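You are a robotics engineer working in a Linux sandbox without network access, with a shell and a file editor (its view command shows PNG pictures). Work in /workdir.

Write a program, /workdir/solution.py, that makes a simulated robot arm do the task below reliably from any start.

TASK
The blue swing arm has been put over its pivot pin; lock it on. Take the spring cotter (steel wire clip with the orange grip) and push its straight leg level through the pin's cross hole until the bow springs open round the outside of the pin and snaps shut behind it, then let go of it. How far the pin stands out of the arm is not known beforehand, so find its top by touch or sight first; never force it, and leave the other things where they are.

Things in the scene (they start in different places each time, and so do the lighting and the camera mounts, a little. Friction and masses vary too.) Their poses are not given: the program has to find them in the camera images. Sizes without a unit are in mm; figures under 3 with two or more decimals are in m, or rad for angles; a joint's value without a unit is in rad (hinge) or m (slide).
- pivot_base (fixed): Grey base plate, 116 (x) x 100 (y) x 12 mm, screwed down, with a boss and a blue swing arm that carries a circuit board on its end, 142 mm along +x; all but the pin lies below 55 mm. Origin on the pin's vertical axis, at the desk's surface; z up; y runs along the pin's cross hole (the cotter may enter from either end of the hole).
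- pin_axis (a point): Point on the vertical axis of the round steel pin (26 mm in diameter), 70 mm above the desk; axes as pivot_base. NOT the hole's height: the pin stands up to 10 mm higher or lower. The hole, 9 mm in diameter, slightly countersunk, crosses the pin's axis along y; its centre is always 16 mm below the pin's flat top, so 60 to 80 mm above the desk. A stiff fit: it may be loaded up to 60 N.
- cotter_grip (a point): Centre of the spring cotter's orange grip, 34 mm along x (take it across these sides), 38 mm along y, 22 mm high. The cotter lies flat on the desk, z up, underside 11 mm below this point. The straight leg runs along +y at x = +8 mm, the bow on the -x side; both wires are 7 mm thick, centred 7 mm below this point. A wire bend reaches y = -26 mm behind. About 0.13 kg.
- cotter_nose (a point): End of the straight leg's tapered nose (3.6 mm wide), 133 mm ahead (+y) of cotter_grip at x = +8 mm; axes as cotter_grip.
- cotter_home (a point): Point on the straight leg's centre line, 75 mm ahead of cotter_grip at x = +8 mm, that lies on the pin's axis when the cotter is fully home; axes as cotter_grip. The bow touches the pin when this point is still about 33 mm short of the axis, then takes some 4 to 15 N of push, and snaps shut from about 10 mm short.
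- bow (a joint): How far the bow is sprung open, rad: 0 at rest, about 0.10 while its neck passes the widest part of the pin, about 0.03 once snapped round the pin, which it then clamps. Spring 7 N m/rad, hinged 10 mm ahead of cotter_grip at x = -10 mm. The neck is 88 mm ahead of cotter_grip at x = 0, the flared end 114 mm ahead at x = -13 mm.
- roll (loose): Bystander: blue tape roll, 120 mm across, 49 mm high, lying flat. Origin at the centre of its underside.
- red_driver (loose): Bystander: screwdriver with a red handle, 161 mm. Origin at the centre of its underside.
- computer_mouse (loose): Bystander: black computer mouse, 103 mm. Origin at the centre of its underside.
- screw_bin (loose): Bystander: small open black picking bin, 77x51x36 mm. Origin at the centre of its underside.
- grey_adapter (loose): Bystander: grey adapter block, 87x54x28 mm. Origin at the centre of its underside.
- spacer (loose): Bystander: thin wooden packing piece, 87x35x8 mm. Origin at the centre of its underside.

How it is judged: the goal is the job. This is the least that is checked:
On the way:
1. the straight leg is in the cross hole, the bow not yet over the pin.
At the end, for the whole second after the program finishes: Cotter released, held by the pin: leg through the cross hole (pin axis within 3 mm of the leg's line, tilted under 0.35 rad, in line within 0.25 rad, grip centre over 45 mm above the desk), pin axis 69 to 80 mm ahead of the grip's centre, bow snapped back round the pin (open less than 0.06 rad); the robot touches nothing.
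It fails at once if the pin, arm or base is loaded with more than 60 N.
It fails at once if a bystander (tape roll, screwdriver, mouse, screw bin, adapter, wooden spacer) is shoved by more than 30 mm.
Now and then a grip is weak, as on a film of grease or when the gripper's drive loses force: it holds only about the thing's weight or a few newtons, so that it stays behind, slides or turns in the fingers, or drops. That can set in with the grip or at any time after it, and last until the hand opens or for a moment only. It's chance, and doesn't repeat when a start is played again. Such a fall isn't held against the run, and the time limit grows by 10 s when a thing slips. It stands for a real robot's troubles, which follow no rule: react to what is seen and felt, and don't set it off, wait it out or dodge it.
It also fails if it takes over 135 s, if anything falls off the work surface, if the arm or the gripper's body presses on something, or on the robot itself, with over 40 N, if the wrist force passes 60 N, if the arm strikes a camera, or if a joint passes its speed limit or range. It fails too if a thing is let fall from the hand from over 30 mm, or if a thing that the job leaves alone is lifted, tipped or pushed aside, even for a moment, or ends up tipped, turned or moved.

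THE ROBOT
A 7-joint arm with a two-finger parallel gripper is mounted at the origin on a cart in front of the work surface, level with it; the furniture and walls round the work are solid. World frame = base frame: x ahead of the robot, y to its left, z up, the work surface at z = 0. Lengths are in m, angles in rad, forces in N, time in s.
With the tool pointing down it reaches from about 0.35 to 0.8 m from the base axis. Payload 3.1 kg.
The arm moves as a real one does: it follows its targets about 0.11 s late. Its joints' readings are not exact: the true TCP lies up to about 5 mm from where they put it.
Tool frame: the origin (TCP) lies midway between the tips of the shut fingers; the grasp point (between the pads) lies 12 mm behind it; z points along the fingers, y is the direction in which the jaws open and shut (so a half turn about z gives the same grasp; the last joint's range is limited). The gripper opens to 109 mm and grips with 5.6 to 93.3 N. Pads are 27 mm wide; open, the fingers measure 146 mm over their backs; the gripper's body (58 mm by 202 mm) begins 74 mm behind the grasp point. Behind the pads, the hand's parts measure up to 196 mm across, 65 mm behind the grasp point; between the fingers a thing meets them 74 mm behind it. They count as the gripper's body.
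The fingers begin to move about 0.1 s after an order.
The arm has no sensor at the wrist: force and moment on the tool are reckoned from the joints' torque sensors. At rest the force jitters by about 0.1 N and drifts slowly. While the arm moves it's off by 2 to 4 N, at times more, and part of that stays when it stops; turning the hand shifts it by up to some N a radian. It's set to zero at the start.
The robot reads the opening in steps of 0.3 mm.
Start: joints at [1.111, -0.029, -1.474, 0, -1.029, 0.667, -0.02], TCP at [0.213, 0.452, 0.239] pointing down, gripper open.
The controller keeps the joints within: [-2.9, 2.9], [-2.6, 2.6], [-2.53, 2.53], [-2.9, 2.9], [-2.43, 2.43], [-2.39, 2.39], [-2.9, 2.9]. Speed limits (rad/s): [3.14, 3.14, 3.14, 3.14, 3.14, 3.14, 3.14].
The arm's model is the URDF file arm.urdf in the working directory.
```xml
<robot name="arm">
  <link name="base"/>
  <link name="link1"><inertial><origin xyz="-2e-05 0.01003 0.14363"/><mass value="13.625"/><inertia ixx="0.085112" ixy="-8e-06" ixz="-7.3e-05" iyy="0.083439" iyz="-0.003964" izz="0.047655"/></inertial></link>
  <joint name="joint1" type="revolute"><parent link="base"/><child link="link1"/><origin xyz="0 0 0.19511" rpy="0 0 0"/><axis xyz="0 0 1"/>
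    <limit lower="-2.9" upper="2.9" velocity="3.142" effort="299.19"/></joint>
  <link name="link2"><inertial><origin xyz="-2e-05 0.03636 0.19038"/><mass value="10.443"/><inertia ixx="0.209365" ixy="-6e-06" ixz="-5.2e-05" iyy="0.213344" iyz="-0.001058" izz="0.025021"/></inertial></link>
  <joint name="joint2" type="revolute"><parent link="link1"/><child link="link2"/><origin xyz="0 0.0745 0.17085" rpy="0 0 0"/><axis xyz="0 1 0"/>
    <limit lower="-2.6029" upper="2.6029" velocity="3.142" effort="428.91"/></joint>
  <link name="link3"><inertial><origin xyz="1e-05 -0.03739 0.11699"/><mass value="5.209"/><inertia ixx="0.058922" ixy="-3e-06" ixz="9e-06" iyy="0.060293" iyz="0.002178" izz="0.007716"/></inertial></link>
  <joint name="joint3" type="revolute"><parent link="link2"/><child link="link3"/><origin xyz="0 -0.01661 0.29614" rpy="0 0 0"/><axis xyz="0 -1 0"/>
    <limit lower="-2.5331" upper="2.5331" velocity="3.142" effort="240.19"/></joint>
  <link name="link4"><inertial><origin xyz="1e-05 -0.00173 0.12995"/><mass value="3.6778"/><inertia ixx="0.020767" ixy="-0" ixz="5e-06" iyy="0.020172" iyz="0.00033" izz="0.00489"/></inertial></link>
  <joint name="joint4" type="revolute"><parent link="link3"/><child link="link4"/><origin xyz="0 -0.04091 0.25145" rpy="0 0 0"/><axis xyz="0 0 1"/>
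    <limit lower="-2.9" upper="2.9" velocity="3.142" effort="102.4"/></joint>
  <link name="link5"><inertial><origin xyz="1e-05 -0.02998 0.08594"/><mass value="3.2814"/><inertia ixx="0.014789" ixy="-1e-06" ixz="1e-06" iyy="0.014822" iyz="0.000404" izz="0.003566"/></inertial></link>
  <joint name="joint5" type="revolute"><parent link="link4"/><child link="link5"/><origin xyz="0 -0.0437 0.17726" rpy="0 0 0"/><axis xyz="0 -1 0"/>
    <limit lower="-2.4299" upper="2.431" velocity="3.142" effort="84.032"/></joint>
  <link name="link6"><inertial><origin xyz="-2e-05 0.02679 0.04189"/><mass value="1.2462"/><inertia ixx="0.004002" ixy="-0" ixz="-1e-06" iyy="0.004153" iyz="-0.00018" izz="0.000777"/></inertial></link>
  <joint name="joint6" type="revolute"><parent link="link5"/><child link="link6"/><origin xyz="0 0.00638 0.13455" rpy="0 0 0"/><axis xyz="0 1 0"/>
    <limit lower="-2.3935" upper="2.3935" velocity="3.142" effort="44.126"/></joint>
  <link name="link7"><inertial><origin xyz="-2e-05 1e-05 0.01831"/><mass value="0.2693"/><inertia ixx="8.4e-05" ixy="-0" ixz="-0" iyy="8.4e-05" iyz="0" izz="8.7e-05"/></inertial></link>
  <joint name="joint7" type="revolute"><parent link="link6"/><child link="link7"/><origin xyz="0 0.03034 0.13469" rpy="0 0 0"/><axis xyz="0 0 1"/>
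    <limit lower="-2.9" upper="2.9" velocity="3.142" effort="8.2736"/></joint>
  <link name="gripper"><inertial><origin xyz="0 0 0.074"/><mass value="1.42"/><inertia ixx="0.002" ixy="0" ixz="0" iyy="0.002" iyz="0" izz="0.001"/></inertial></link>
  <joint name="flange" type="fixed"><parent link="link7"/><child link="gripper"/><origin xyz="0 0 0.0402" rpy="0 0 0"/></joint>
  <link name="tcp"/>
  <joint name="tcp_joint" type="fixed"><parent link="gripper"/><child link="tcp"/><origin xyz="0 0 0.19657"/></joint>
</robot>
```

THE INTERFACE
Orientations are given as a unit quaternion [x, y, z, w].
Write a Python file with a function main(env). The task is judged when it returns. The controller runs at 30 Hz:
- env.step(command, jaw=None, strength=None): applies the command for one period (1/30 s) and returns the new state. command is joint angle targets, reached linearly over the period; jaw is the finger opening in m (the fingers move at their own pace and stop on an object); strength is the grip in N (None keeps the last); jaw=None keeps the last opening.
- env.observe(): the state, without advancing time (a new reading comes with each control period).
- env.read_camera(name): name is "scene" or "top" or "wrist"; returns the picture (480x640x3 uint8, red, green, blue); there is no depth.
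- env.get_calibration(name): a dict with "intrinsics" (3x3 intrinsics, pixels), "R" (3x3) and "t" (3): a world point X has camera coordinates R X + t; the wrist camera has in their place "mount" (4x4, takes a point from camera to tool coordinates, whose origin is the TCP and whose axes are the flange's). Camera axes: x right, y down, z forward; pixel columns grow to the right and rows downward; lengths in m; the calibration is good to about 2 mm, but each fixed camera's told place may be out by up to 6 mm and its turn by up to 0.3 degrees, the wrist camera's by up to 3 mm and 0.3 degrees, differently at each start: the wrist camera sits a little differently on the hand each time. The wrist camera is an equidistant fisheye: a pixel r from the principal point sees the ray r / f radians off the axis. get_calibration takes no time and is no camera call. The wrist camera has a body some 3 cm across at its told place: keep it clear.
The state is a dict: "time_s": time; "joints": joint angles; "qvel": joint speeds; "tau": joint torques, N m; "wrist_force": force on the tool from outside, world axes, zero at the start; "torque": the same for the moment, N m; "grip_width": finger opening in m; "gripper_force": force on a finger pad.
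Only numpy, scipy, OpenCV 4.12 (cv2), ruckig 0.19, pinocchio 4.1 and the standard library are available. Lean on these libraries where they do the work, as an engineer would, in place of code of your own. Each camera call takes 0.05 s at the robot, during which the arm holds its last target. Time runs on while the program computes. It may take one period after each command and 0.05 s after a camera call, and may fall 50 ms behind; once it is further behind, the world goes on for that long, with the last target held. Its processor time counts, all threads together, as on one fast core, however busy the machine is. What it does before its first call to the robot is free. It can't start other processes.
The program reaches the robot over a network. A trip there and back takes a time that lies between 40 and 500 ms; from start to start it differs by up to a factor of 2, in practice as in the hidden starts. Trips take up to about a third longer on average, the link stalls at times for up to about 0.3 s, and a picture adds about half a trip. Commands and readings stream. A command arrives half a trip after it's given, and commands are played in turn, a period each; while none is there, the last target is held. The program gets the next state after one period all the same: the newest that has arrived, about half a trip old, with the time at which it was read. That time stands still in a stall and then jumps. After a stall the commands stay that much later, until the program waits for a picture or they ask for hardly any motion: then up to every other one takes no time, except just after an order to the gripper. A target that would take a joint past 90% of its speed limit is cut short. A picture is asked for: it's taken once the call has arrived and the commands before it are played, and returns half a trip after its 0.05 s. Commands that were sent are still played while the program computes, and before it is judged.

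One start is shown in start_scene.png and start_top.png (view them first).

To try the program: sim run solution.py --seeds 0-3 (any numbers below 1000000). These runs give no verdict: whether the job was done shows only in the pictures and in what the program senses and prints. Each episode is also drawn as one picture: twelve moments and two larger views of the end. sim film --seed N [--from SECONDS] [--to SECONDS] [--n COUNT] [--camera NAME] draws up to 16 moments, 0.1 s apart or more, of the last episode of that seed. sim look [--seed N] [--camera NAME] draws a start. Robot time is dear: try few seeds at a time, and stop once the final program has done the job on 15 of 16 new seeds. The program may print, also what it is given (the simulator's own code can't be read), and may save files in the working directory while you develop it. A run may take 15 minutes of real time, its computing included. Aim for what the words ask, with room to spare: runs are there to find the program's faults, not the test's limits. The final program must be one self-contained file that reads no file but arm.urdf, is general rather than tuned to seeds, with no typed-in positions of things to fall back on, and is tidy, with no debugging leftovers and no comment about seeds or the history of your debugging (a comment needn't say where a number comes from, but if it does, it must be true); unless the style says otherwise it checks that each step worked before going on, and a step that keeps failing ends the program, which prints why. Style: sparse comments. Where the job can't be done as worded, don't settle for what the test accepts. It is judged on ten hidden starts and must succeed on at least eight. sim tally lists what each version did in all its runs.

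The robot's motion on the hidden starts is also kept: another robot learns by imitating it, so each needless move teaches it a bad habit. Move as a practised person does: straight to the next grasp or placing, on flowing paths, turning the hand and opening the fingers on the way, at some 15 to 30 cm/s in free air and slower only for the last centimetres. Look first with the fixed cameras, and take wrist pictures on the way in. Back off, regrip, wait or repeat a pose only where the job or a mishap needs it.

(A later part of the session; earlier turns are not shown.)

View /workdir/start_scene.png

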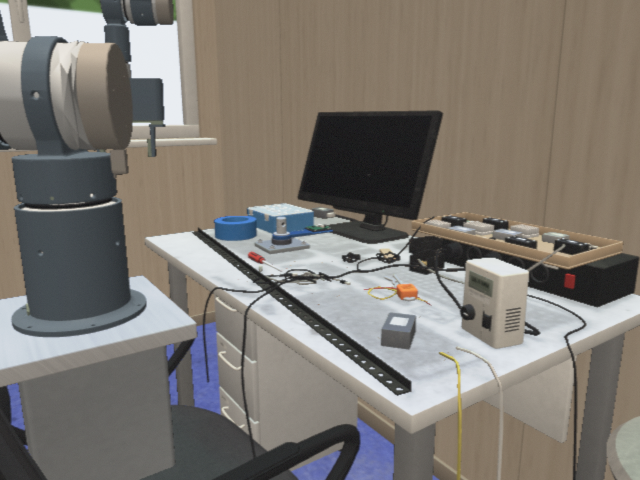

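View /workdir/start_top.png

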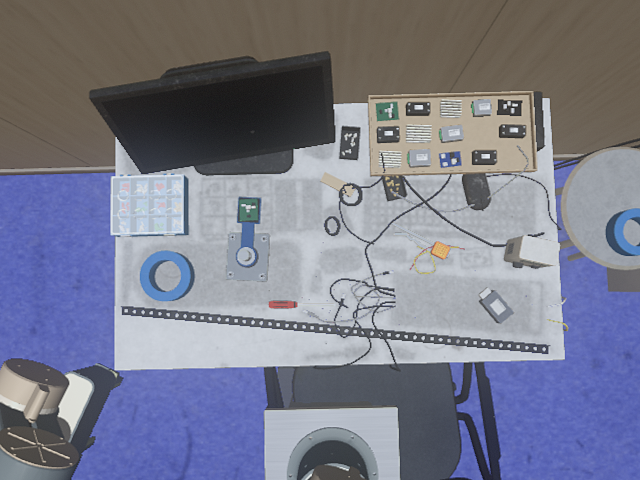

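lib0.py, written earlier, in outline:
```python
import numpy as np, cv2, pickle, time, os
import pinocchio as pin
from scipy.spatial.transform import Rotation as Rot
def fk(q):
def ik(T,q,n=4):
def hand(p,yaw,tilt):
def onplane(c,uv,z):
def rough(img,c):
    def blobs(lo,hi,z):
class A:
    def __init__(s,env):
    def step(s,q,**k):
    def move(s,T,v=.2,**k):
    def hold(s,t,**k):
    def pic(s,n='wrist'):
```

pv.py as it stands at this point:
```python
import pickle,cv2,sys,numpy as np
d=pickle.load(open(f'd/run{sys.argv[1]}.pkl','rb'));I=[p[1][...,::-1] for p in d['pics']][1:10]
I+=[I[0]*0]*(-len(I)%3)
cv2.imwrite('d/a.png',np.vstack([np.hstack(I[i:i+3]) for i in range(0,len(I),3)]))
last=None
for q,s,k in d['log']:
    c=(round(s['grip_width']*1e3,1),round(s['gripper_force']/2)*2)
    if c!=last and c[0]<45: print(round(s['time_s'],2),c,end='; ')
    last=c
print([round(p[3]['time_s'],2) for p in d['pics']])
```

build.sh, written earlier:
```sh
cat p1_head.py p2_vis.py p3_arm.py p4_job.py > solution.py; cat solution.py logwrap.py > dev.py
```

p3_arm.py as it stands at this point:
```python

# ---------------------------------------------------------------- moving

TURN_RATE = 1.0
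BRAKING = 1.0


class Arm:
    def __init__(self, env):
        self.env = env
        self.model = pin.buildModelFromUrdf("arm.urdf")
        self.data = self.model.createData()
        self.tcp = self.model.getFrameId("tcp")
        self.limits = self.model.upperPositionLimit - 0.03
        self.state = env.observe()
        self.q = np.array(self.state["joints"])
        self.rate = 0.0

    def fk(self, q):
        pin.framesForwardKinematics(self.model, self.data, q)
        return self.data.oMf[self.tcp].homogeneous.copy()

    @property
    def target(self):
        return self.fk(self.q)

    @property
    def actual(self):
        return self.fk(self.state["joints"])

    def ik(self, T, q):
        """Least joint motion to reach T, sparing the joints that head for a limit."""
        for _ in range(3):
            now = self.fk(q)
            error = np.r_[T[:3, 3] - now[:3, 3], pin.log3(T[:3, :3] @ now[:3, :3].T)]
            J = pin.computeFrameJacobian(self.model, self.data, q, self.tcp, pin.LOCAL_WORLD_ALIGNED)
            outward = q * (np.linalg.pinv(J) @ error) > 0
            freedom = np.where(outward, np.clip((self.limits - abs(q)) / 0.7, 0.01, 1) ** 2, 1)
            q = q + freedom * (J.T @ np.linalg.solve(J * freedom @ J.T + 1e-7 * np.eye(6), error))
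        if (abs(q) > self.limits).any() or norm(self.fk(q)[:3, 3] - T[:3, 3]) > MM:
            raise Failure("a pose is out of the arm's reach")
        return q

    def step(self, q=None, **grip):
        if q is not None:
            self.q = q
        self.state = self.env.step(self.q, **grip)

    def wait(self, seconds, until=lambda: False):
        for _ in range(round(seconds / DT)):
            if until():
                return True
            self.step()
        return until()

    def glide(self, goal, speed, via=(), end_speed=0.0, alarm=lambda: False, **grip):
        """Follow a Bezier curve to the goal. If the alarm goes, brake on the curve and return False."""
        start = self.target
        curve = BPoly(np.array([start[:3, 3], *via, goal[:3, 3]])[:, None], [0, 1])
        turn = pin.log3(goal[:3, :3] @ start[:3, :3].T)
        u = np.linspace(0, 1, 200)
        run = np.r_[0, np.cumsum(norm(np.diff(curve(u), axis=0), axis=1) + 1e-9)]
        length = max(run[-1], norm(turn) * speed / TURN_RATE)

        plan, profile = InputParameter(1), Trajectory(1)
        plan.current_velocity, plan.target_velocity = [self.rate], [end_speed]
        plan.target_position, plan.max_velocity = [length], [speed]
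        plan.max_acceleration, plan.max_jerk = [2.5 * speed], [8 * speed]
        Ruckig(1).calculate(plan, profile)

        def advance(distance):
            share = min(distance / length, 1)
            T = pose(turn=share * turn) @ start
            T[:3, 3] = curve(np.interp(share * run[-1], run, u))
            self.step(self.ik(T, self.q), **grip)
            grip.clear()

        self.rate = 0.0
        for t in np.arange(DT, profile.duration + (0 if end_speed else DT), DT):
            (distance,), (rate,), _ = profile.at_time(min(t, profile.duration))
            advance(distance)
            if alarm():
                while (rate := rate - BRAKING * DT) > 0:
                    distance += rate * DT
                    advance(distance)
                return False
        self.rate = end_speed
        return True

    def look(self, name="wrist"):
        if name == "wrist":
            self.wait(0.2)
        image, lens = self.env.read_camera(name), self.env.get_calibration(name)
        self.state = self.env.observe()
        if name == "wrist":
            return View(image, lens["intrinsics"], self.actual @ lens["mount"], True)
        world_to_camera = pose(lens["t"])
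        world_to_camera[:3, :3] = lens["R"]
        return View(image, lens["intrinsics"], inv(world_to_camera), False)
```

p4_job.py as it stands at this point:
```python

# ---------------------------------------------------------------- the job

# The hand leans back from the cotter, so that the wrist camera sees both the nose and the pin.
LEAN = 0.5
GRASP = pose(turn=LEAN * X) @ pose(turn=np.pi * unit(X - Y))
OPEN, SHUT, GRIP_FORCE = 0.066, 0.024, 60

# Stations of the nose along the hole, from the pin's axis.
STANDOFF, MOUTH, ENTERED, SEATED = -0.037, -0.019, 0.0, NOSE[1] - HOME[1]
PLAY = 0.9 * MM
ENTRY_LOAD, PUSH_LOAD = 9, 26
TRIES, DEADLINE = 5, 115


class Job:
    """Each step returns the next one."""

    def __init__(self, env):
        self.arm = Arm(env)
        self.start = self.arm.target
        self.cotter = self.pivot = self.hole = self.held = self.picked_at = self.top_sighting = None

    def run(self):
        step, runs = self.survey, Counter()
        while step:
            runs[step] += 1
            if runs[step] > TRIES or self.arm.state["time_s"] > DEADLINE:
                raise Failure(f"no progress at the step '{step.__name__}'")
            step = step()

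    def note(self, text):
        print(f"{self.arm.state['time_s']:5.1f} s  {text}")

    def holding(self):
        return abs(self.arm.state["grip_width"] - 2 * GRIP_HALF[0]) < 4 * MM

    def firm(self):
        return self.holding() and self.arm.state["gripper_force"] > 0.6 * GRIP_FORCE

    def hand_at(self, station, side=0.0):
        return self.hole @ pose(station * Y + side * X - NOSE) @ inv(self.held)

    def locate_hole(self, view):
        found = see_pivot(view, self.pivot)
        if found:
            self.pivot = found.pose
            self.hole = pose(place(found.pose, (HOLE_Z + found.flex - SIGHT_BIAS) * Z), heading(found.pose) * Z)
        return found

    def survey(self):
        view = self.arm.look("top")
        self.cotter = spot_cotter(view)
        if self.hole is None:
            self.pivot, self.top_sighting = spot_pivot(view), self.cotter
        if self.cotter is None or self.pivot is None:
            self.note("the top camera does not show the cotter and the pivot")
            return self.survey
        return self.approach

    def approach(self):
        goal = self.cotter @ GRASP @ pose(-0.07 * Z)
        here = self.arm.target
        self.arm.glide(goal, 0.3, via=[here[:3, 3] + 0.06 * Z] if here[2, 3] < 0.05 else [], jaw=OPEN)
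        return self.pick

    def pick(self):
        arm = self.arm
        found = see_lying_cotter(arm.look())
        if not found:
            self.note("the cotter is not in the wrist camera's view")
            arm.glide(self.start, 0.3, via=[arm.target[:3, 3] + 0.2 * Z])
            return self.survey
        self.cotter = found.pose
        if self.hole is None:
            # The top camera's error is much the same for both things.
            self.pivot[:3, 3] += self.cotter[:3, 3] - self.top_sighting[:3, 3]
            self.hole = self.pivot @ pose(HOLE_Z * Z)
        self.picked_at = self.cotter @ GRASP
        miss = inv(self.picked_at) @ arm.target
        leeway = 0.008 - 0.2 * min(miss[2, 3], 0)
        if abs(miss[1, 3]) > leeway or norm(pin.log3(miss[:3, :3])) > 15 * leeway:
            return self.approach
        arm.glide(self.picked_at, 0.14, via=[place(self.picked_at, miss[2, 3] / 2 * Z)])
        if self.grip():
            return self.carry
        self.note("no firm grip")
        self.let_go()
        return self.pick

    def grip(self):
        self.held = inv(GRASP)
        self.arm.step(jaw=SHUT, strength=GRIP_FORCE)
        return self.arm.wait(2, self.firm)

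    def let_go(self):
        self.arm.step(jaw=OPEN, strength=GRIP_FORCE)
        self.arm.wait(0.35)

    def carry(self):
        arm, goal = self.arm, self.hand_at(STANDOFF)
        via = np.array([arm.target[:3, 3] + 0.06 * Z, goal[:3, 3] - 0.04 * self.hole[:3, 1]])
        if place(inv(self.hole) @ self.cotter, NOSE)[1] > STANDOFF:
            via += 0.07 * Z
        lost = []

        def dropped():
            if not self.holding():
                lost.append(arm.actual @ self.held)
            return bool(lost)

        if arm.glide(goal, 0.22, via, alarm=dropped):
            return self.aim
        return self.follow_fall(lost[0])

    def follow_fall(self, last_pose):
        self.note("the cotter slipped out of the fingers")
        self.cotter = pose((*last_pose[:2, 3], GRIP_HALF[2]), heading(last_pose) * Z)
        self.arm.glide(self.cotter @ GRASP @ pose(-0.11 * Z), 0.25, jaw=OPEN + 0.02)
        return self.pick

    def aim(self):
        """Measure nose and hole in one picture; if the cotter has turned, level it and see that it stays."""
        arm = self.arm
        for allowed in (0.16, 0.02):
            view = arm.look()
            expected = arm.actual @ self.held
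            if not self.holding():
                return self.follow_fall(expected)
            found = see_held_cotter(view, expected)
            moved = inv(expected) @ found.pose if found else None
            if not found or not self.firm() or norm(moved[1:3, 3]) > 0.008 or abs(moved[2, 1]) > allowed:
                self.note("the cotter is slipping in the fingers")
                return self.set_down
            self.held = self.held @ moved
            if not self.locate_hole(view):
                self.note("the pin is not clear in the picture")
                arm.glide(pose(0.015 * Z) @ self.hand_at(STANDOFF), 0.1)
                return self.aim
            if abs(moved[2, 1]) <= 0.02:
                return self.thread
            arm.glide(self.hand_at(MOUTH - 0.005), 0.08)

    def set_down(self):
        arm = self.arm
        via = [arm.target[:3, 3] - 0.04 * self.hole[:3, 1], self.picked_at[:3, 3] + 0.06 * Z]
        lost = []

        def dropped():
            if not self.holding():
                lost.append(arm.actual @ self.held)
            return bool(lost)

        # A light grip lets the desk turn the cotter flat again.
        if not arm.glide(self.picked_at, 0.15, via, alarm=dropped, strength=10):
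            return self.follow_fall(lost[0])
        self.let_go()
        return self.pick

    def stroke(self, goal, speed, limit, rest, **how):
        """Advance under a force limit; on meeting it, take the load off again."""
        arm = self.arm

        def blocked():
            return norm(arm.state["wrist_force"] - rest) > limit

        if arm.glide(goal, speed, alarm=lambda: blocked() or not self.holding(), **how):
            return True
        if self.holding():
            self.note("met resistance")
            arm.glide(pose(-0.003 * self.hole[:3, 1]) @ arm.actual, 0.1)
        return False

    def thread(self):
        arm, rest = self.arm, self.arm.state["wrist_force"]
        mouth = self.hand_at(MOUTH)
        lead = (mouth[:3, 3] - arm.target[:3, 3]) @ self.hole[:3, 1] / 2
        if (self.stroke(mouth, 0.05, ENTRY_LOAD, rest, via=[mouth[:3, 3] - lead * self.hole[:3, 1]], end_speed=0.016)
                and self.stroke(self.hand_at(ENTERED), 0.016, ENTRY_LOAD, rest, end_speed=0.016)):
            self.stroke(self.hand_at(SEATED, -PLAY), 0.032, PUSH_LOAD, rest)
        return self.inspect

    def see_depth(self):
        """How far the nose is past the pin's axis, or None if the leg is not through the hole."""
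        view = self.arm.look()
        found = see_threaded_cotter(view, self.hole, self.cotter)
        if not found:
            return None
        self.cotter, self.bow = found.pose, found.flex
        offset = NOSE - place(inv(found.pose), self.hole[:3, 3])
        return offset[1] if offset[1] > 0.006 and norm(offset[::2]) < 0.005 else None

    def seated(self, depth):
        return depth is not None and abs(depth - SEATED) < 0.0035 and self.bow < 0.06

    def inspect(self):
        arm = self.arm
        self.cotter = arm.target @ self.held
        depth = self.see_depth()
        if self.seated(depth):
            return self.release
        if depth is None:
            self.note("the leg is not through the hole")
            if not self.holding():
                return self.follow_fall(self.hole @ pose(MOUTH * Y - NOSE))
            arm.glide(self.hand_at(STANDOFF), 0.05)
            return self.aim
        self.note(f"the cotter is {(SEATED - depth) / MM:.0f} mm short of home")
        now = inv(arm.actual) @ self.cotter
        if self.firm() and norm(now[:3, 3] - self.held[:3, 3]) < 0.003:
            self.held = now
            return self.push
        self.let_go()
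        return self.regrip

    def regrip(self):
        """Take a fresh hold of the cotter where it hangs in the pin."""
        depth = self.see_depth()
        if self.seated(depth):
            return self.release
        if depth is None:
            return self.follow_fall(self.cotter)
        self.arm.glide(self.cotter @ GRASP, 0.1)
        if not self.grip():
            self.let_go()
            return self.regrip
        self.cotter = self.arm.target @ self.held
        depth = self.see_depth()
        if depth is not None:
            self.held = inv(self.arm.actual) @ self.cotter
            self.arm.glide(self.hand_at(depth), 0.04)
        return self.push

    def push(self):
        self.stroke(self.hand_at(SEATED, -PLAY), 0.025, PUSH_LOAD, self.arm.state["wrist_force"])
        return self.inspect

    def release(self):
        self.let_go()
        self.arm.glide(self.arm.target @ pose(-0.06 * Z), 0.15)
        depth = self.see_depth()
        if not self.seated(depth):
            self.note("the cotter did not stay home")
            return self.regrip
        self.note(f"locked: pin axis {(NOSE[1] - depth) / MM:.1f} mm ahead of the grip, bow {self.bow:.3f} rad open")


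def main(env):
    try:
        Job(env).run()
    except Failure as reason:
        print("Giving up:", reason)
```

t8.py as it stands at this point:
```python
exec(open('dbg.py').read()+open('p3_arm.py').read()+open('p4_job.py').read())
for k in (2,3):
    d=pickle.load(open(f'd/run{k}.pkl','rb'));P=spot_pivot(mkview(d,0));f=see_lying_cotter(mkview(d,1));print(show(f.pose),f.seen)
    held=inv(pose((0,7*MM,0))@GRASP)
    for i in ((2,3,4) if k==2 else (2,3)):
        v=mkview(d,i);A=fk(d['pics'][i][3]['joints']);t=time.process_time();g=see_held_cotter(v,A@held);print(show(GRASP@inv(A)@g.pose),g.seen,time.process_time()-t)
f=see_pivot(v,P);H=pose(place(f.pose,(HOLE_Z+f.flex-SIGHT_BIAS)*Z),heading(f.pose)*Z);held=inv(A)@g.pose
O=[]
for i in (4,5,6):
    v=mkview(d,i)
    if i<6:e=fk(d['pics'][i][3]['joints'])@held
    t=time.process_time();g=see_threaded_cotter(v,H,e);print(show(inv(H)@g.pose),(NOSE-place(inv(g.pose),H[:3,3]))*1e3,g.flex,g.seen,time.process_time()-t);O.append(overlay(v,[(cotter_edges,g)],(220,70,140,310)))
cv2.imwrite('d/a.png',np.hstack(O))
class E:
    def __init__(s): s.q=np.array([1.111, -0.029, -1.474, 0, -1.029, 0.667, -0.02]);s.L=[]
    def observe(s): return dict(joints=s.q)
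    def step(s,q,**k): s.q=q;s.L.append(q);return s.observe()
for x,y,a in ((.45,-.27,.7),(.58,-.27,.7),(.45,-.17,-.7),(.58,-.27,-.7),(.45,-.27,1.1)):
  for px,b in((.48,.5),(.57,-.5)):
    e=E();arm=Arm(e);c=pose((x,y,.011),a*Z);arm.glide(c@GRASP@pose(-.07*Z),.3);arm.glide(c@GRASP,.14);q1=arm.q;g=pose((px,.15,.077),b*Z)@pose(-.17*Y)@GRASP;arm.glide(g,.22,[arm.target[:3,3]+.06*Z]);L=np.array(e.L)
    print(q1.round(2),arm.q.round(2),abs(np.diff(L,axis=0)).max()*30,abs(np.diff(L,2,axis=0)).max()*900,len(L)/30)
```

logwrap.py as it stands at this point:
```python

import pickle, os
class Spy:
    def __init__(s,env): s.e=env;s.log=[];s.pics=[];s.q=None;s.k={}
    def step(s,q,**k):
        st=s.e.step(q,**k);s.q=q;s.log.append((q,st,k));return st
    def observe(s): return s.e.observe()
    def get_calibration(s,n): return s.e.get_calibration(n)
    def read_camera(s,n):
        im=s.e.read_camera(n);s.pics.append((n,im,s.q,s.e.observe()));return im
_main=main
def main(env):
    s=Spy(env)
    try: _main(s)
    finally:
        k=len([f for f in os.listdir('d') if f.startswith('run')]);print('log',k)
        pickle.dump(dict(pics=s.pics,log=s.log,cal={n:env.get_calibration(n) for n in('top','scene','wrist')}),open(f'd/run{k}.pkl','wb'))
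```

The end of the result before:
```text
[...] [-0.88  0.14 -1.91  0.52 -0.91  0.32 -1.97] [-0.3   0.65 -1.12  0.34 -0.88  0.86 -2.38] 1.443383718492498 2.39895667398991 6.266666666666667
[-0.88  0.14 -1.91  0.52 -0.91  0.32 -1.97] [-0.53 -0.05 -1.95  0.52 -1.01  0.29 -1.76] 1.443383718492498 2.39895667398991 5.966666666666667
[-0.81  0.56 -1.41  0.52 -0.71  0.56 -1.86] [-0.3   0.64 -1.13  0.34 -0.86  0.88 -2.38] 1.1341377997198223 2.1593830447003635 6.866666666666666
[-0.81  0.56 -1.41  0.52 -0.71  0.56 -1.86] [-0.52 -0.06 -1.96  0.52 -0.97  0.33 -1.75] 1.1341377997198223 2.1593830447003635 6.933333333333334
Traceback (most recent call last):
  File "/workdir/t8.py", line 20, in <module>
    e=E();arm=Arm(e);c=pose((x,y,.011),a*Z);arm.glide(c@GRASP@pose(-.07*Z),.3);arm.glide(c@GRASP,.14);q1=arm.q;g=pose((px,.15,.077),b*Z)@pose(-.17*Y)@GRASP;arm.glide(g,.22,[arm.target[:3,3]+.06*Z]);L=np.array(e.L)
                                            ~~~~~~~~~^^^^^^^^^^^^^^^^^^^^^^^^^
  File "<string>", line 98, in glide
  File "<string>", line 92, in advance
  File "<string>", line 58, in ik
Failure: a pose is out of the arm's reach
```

```bash
cd /workdir; cat > t9.py <<'E'
exec(open('dbg.py').read()+open('p3_arm.py').read()+open('p4_job.py').read())
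from lib0 import ik,M,D,TCP
for x,y,a in ((.47,-.25,.6),(.56,-.25,.6),(.47,-.25,-.6)):
    T=pose((x,y,.011),a*Z)@GRASP;q0=ik(T,np.array([-0.57,0.73,-1.09,0.19,-0.76,0.9,-2.66]),20);print()
    for sg in (-1,1):
        q=q0.copy();n0=sg*np.array([0,0,0,1.,0,0,0])
        for i in range(120):
            J=pin.computeFrameJacobian(M,D,q,TCP,pin.LOCAL_WORLD_ALIGNED);u,s,vt=np.linalg.svd(J);n=vt[-1]*np.sign(vt[-1]@n0);n0=n
            if i%15==0: print(q.round(2),s[-1].round(3),[D.oMi[j].translation.round(2).tolist() for j in (3,5,6)])
            q=ik(T,q+.025*n)
E
python3 t9.py
```

```text

[-0.64  0.81 -1.03  0.16 -0.78  0.99 -2.82] 0.163 [[0.21, -0.08, 0.57], [0.49, -0.4, 0.45], [0.55, -0.42, 0.33]]
[-0.65  0.9  -0.87  0.16 -1.04  0.8  -2.81] 0.154 [[0.22, -0.09, 0.55], [0.5, -0.41, 0.46], [0.55, -0.42, 0.33]]
[-0.65  1.   -0.7   0.16 -1.3   0.62 -2.81] 0.14 [[0.23, -0.11, 0.52], [0.52, -0.43, 0.46], [0.55, -0.42, 0.33]]
[-0.65  1.13 -0.49  0.16 -1.54  0.46 -2.79] 0.123 [[0.25, -0.12, 0.49], [0.54, -0.44, 0.46], [0.55, -0.42, 0.33]]
[-0.66  1.28 -0.25  0.17 -1.75  0.34 -2.78] 0.102 [[0.26, -0.13, 0.45], [0.55, -0.45, 0.46], [0.55, -0.42, 0.33]]
[-0.66  1.45  0.04  0.18 -1.9   0.3  -2.75] 0.088 [[0.27, -0.13, 0.4], [0.55, -0.46, 0.46], [0.55, -0.42, 0.33]]
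[-0.66  1.63  0.35  0.2  -1.95  0.38 -2.72] 0.092 [[0.27, -0.14, 0.35], [0.54, -0.45, 0.46], [0.55, -0.42, 0.33]]
[-0.66  1.79  0.63  0.23 -1.89  0.56 -2.7 ] 0.109 [[0.26, -0.13, 0.3], [0.52, -0.44, 0.46], [0.55, -0.42, 0.33]]
[-0.64  0.81 -1.03  0.16 -0.78  0.99 -2.82] 0.163 [[0.21, -0.08, 0.57], [0.49, -0.4, 0.45], [0.55, -0.42, 0.33]]
[-0.64  0.75 -1.16  0.16 -0.5   1.2  -2.83] 0.168 [[0.2, -0.07, 0.58], [0.47, -0.38, 0.43], [0.55, -0.42, 0.33]]
[-0.63  0.71 -1.27  0.16 -0.22  1.41 -2.83] 0.17 [[0.19, -0.07, 0.59], [0.46, -0.36, 0.41], [0.55, -0.42, 0.33]]
[-0.62  0.71 -1.35  0.17  0.07  1.64 -2.83] 0.17 [[0.19, -0.06, 0.59], [0.45, -0.35, 0.39], [0.55, -0.42, 0.33]]
[-0.61  0.73 -1.39  0.17  0.37  1.86 -2.84] 0.169 [[0.2, -0.07, 0.59], [0.44, -0.34, 0.36], [0.55, -0.42, 0.33]]
[-0.6   0.78 -1.39  0.18  0.66  2.1  -2.84] 0.168 [[0.21, -0.07, 0.58], [0.45, -0.34, 0.33], [0.55, -0.42, 0.33]]
[-0.59  0.86 -1.35  0.18  0.93  2.33 -2.84] 0.165 [[0.22, -0.08, 0.56], [0.45, -0.34, 0.29], [0.55, -0.42, 0.33]]
[-0.59  0.96 -1.27  0.18  1.19  2.57 -2.84] 0.16 [[0.23, -0.09, 0.54], [0.46, -0.34, 0.27], [0.55, -0.42, 0.33]]

[-0.58  1.06 -0.68  0.19 -0.67  1.19 -2.73] 0.122 [[0.25, -0.09, 0.51], [0.56, -0.39, 0.43], [0.64, -0.42, 0.33]]
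[-0.57  1.   -0.83  0.19 -0.4   1.38 -2.74] 0.129 [[0.24, -0.08, 0.53], [0.54, -0.38, 0.41], [0.64, -0.42, 0.33]]
[-0.56  0.97 -0.94  0.2  -0.11  1.59 -2.75] 0.132 [[0.24, -0.08, 0.53], [0.53, -0.36, 0.39], [0.64, -0.42, 0.33]]
[-0.55  0.97 -1.    0.2   0.18  1.82 -2.75] 0.132 [[0.24, -0.08, 0.53], [0.53, -0.35, 0.36], [0.64, -0.42, 0.33]]
[-0.54  1.01 -1.01  0.2   0.47  2.05 -2.75] 0.129 [[0.25, -0.08, 0.52], [0.53, -0.35, 0.33], [0.64, -0.42, 0.33]]
[-0.53  1.09 -0.96  0.21  0.75  2.29 -2.75] 0.125 [[0.26, -0.08, 0.5], [0.54, -0.34, 0.3], [0.64, -0.42, 0.33]]
[-0.52  1.19 -0.86  0.21  0.99  2.54 -2.75] 0.117 [[0.27, -0.09, 0.47], [0.55, -0.35, 0.27], [0.64, -0.42, 0.33]]
[-0.52  1.33 -0.7   0.21  1.19  2.77 -2.74] 0.105 [[0.28, -0.09, 0.44], [0.57, -0.36, 0.24], [0.64, -0.42, 0.33]]
[-0.58  1.06 -0.68  0.19 -0.67  1.19 -2.73] 0.122 [[0.25, -0.09, 0.51], [0.56, -0.39, 0.43], [0.64, -0.42, 0.33]]
[-0.58  1.16 -0.49  0.2  -0.93  1.02 -2.72] 0.111 [[0.26, -0.1, 0.48], [0.57, -0.41, 0.44], [0.64, -0.42, 0.33]]
[-0.59  1.29 -0.26  0.2  -1.16  0.9  -2.7 ] 0.097 [[0.27, -0.11, 0.45], [0.58, -0.42, 0.45], [0.64, -0.42, 0.33]]
[-0.59  1.46  0.03  0.22 -1.32  0.85 -2.68] 0.084 [[0.28, -0.12, 0.4], [0.58, -0.42, 0.45], [0.64, -0.42, 0.33]]
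[-0.59  1.64  0.33  0.24 -1.37  0.92 -2.65] 0.085 [[0.28, -0.12, 0.34], [0.58, -0.42, 0.45], [0.65, -0.42, 0.33]]
[-0.6   1.82  0.6   0.26 -1.28  1.1  -2.62] 0.097 [[0.27, -0.11, 0.29], [0.56, -0.41, 0.43], [0.65, -0.42, 0.33]]
[-0.6   1.96  0.8   0.27 -1.11  1.32 -2.6 ] 0.11 [[0.26, -0.11, 0.25], [0.54, -0.4, 0.41], [0.65, -0.42, 0.33]]
[-0.59  2.08  0.93  0.28 -0.88  1.56 -2.59] 0.121 [[0.25, -0.1, 0.22], [0.53, -0.39, 0.38], [0.65, -0.42, 0.33]]

[-0.93  0.37 -1.64  0.49 -0.81  0.52 -2.06] 0.202 [[0.11, -0.05, 0.64], [0.27, -0.4, 0.44], [0.34, -0.41, 0.32]]
[-0.94  0.45 -1.53  0.48 -1.07  0.29 -2.06] 0.201 [[0.12, -0.07, 0.63], [0.29, -0.43, 0.44], [0.34, -0.41, 0.32]]
[-0.95  0.55 -1.4   0.47 -1.33  0.07 -2.06] 0.195 [[0.14, -0.09, 0.62], [0.3, -0.46, 0.44], [0.34, -0.41, 0.32]]
[-0.95  0.65 -1.28  0.47 -1.58 -0.16 -2.05] 0.184 [[0.15, -0.11, 0.6], [0.31, -0.48, 0.43], [0.34, -0.41, 0.32]]
[-0.95  0.76 -1.15  0.47 -1.82 -0.39 -2.03] 0.17 [[0.17, -0.13, 0.58], [0.33, -0.5, 0.42], [0.34, -0.41, 0.32]]
[-0.94  0.87 -1.02  0.47 -2.06 -0.62 -2.02] 0.152 [[0.18, -0.15, 0.56], [0.35, -0.52, 0.4], [0.35, -0.41, 0.32]]
[-0.93  0.98 -0.91  0.48 -2.3  -0.86 -2.  ] 0.133 [[0.19, -0.16, 0.53], [0.37, -0.53, 0.38], [0.35, -0.41, 0.32]]
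[-0.91  1.08 -0.81  0.48 -2.54 -1.11 -1.99] 0.114 [[0.21, -0.17, 0.5], [0.39, -0.53, 0.35], [0.35, -0.41, 0.32]]
[-0.93  0.37 -1.64  0.49 -0.81  0.52 -2.06] 0.202 [[0.11, -0.05, 0.64], [0.27, -0.4, 0.44], [0.34, -0.41, 0.32]]
[-0.9   0.31 -1.75  0.5  -0.54  0.74 -2.07] 0.201 [[0.1, -0.03, 0.65], [0.27, -0.37, 0.43], [0.34, -0.41, 0.32]]
[-0.87  0.27 -1.84  0.51 -0.26  0.97 -2.07] 0.198 [[0.09, -0.02, 0.65], [0.26, -0.35, 0.41], [0.34, -0.41, 0.32]]
[-0.84  0.26 -1.91  0.53  0.03  1.19 -2.07] 0.196 [[0.09, -0.02, 0.65], [0.26, -0.32, 0.39], [0.34, -0.41, 0.32]]
[-0.8   0.28 -1.95  0.56  0.32  1.42 -2.08] 0.196 [[0.1, -0.02, 0.65], [0.27, -0.31, 0.37], [0.34, -0.41, 0.32]]
[-0.76  0.33 -1.96  0.59  0.62  1.64 -2.09] 0.199 [[0.11, -0.02, 0.65], [0.28, -0.29, 0.35], [0.34, -0.41, 0.32]]
[-0.73  0.41 -1.94  0.62  0.9   1.86 -2.1 ] 0.203 [[0.13, -0.04, 0.64], [0.29, -0.28, 0.32], [0.34, -0.41, 0.32]]
[-0.7   0.5  -1.89  0.65  1.18  2.09 -2.12] 0.207 [[0.15, -0.05, 0.63], [0.3, -0.28, 0.29], [0.34, -0.41, 0.32]]
```

```bash
cd /workdir; python3 - <<'E'
s=open('p3_arm.py').read()
a=s.index('        """Least joint');b=s.index('        if (abs(q) > self')
s=s[:a]+'''        for _ in range(3):
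            now = self.fk(q)
            error = np.r_[T[:3, 3] - now[:3, 3], pin.log3(T[:3, :3] @ now[:3, :3].T)]
            J = pin.computeFrameJacobian(self.model, self.data, q, self.tcp, pin.LOCAL_WORLD_ALIGNED)
            q = q + J.T @ np.linalg.solve(J @ J.T + 1e-6 * np.eye(6), error)
'''+s[b:]
open('p3_arm.py','w').write(s)
s=open('p4_job.py').read()
s=s.replace('''

class Job:''','''

def hand_for(cotter):
    """The grasp on the desk. Beyond the last joint's range the hand stops short and the jaws square the cotter."""
    swing = heading(cotter) - np.arctan2(cotter[1, 3], cotter[0, 3])
    return cotter @ pose(turn=min(MAX_SWING - swing, 0) * Z) @ GRASP


class Job:''').replace("OPEN, SHUT","MAX_SWING = 1.05\nOPEN, SHUT",1)
s=s.replace("goal = self.cotter @ GRASP @","goal = hand_for(self.cotter) @").replace("self.picked_at = self.cotter @ GRASP","self.picked_at = hand_for(self.cotter)").replace("glide(self.cotter @ GRASP @ pose(-0.11","glide(hand_for(self.cotter) @ pose(-0.11")
open('p4_job.py','w').write(s)
s=open('t8.py').read();s=s[:s.index('for k in')]+s[s.index('class E'):].replace("c@GRASP","hand_for(c)").replace("(.45,-.27,1.1)","(.45,-.27,1.1),(.42,-.05,1.2),(.62,-.2,1.2),(.5,-.1,-1.5)")
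open('t8.py','w').write(s)
E
python3 t8.py; sh build.sh; sim run dev.py --seeds 3-6
```

```text
[-0.71  0.78 -1.08  0.17 -0.77  0.98 -2.8 ] [-0.3   0.63 -1.16  0.34 -0.8   0.92 -2.38] 1.4922371619508867 2.9554173819818508 6.866666666666666
[-0.71  0.78 -1.08  0.17 -0.77  0.98 -2.8 ] [-0.52 -0.08 -1.98  0.52 -0.92  0.36 -1.75] 1.4922371619508867 2.9554173819818508 6.766666666666667
[-0.58  1.17 -0.53  0.19 -0.59  1.32 -2.74] [-0.3   0.63 -1.15  0.34 -0.81  0.91 -2.38] 1.4206329473262014 4.429959751518298 6.933333333333334
[-0.58  1.17 -0.53  0.19 -0.59  1.32 -2.74] [-0.52 -0.08 -1.98  0.52 -0.92  0.37 -1.75] 1.4206329473262014 4.429959751518298 7.0
[-0.87  0.1  -1.96  0.53 -0.8   0.42 -1.96] [-0.3   0.62 -1.17  0.34 -0.78  0.94 -2.38] 1.436913646487068 2.4782509467452307 6.266666666666667
[-0.87  0.1  -1.96  0.53 -0.8   0.42 -1.96] [-0.52 -0.09 -1.99  0.52 -0.89  0.39 -1.75] 1.436913646487068 2.4782509467452307 5.966666666666667
[-0.8   0.55 -1.42  0.52 -0.68  0.59 -1.86] [-0.3   0.63 -1.15  0.34 -0.82  0.9  -2.38] 1.1320285248539674 2.171319464270022 6.866666666666666
[-0.8   0.55 -1.42  0.52 -0.68  0.59 -1.86] [-0.52 -0.08 -1.98  0.52 -0.92  0.36 -1.75] 1.1320285248539674 2.171319464270022 6.933333333333334
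[-0.71  0.78 -1.08  0.17 -0.77  0.98 -2.8 ] [-0.3   0.63 -1.16  0.34 -0.8   0.92 -2.38] 1.49223716195088 2.955417381981351 6.866666666666666
[-0.71  0.78 -1.08  0.17 -0.77  0.98 -2.8 ] [-0.52 -0.08 -1.98  0.52 -0.92  0.36 -1.75] 1.49223716195088 2.955417381981351 6.766666666666667
[-0.32  0.51 -1.44  0.15 -0.88  0.79 -2.84] [-0.3   0.63 -1.16  0.34 -0.8   0.92 -2.38] 1.7612920349860461 3.6532242367766976 5.533333333333333
[-0.32  0.51 -1.44  0.15 -0.88  0.79 -2.84] [-0.52 -0.07 -1.98  0.52 -0.93  0.36 -1.75] 1.7612920349860461 3.6532242367766976 6.166666666666667
[-0.45  1.22 -0.46  0.19 -0.56  1.37 -2.74] [-0.3   0.63 -1.15  0.34 -0.82  0.91 -2.38] 1.4969682150149977 4.757084952308876 6.533333333333333
[-0.45  1.22 -0.46  0.19 -0.56  1.37 -2.74] [-0.52 -0.08 -1.98  0.52 -0.92  0.37 -1.75] 1.4969682150149977 4.757084952308876 6.7
[-0.47 -0.34 -2.36  0.38 -0.74 -0.03 -0.78] [-0.3   0.61 -1.19  0.34 -0.74  0.97 -2.39] 1.2522611082722257 4.044577868454303 6.833333333333333
[-0.47 -0.34 -2.36  0.38 -0.74 -0.03 -0.78] [-0.51 -0.11 -2.02  0.52 -0.83  0.44 -1.75] 1.1163132563081868 3.646249397436907 5.833333333333333
seed 3: ran (19.71 s, 0.33 s of it while the program computed)
  peaks (forces smoothed over 0.04 s; joint_speed as a share of its limit): {'wrist_N': 7.48, 'joint_speed': 0.42}
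  printed:
     18.1 s  locked: pin axis 76.2 mm ahead of the grip, bow 0.024 rad open
    log 4
seed 4: ran (27.21 s, 0.39 s of it while the program computed)
  peaks (forces smoothed over 0.04 s; joint_speed as a share of its limit): {'wrist_N': 22.1, 'joint_speed': 0.39}
  printed:
      9.7 s  the cotter is slipping in the fingers
     25.6 s  locked: pin axis 76.0 mm ahead of the grip, bow 0.023 rad open
    log 5
seed 5: ran (19.42 s, 0.59 s of it while the program computed)
  peaks (forces smoothed over 0.04 s; joint_speed as a share of its limit): {'wrist_N': 8.12, 'joint_speed': 0.43}
  printed:
     17.6 s  locked: pin axis 75.7 mm ahead of the grip, bow -0.023 rad open
    log 4
seed 6: ran (50.03 s, 1.47 s of it while the program computed)
  peaks (forces smoothed over 0.04 s; joint_speed as a share of its limit): {'wrist_N': 10.17, 'joint_speed': 0.43}
  printed:
     17.5 s  the cotter did not stay home
     18.7 s  the cotter slipped out of the fingers
     20.8 s  the cotter is not in the wrist camera's view
     27.9 s  the cotter is not in the wrist camera's view
     35.0 s  the cotter is not in the wrist camera's view
     42.1 s  the cotter is not in the wrist camera's view
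    Giving up: no progress at the step 'pick'
    log 6
seed 3 drawn, picture: /workdir/pics/film_17_3.png
seed 4 drawn, picture: /workdir/pics/film_17_4.png
seed 5 drawn, picture: /workdir/pics/film_17_5.png
seed 6 drawn, picture: /workdir/pics/film_17_6.png
4 run
```

```bash
cd /workdir; sed -i "s/k=len(\[f for f in os.listdir('d') if f.startswith('run')\])/k=int(s.pics[0][1].sum())%9000+1000/" logwrap.py; python3 pv.py 6
```

View /workdir/d/a.png

View /workdir/pics/film_17_4.png

```text
6.77 (42.4, 0); 6.8 (36.1, 0); 6.83 (33.6, 60); 15.57 (35.1, 0); 15.6 (39.1, 0); 15.63 (44.5, 0); [0.49, 4.8, 9.45, 14.94, 17.48, 18.71, 20.77, 24.42, 27.89, 31.52, 35.0, 38.62, 42.1, 45.73]
```

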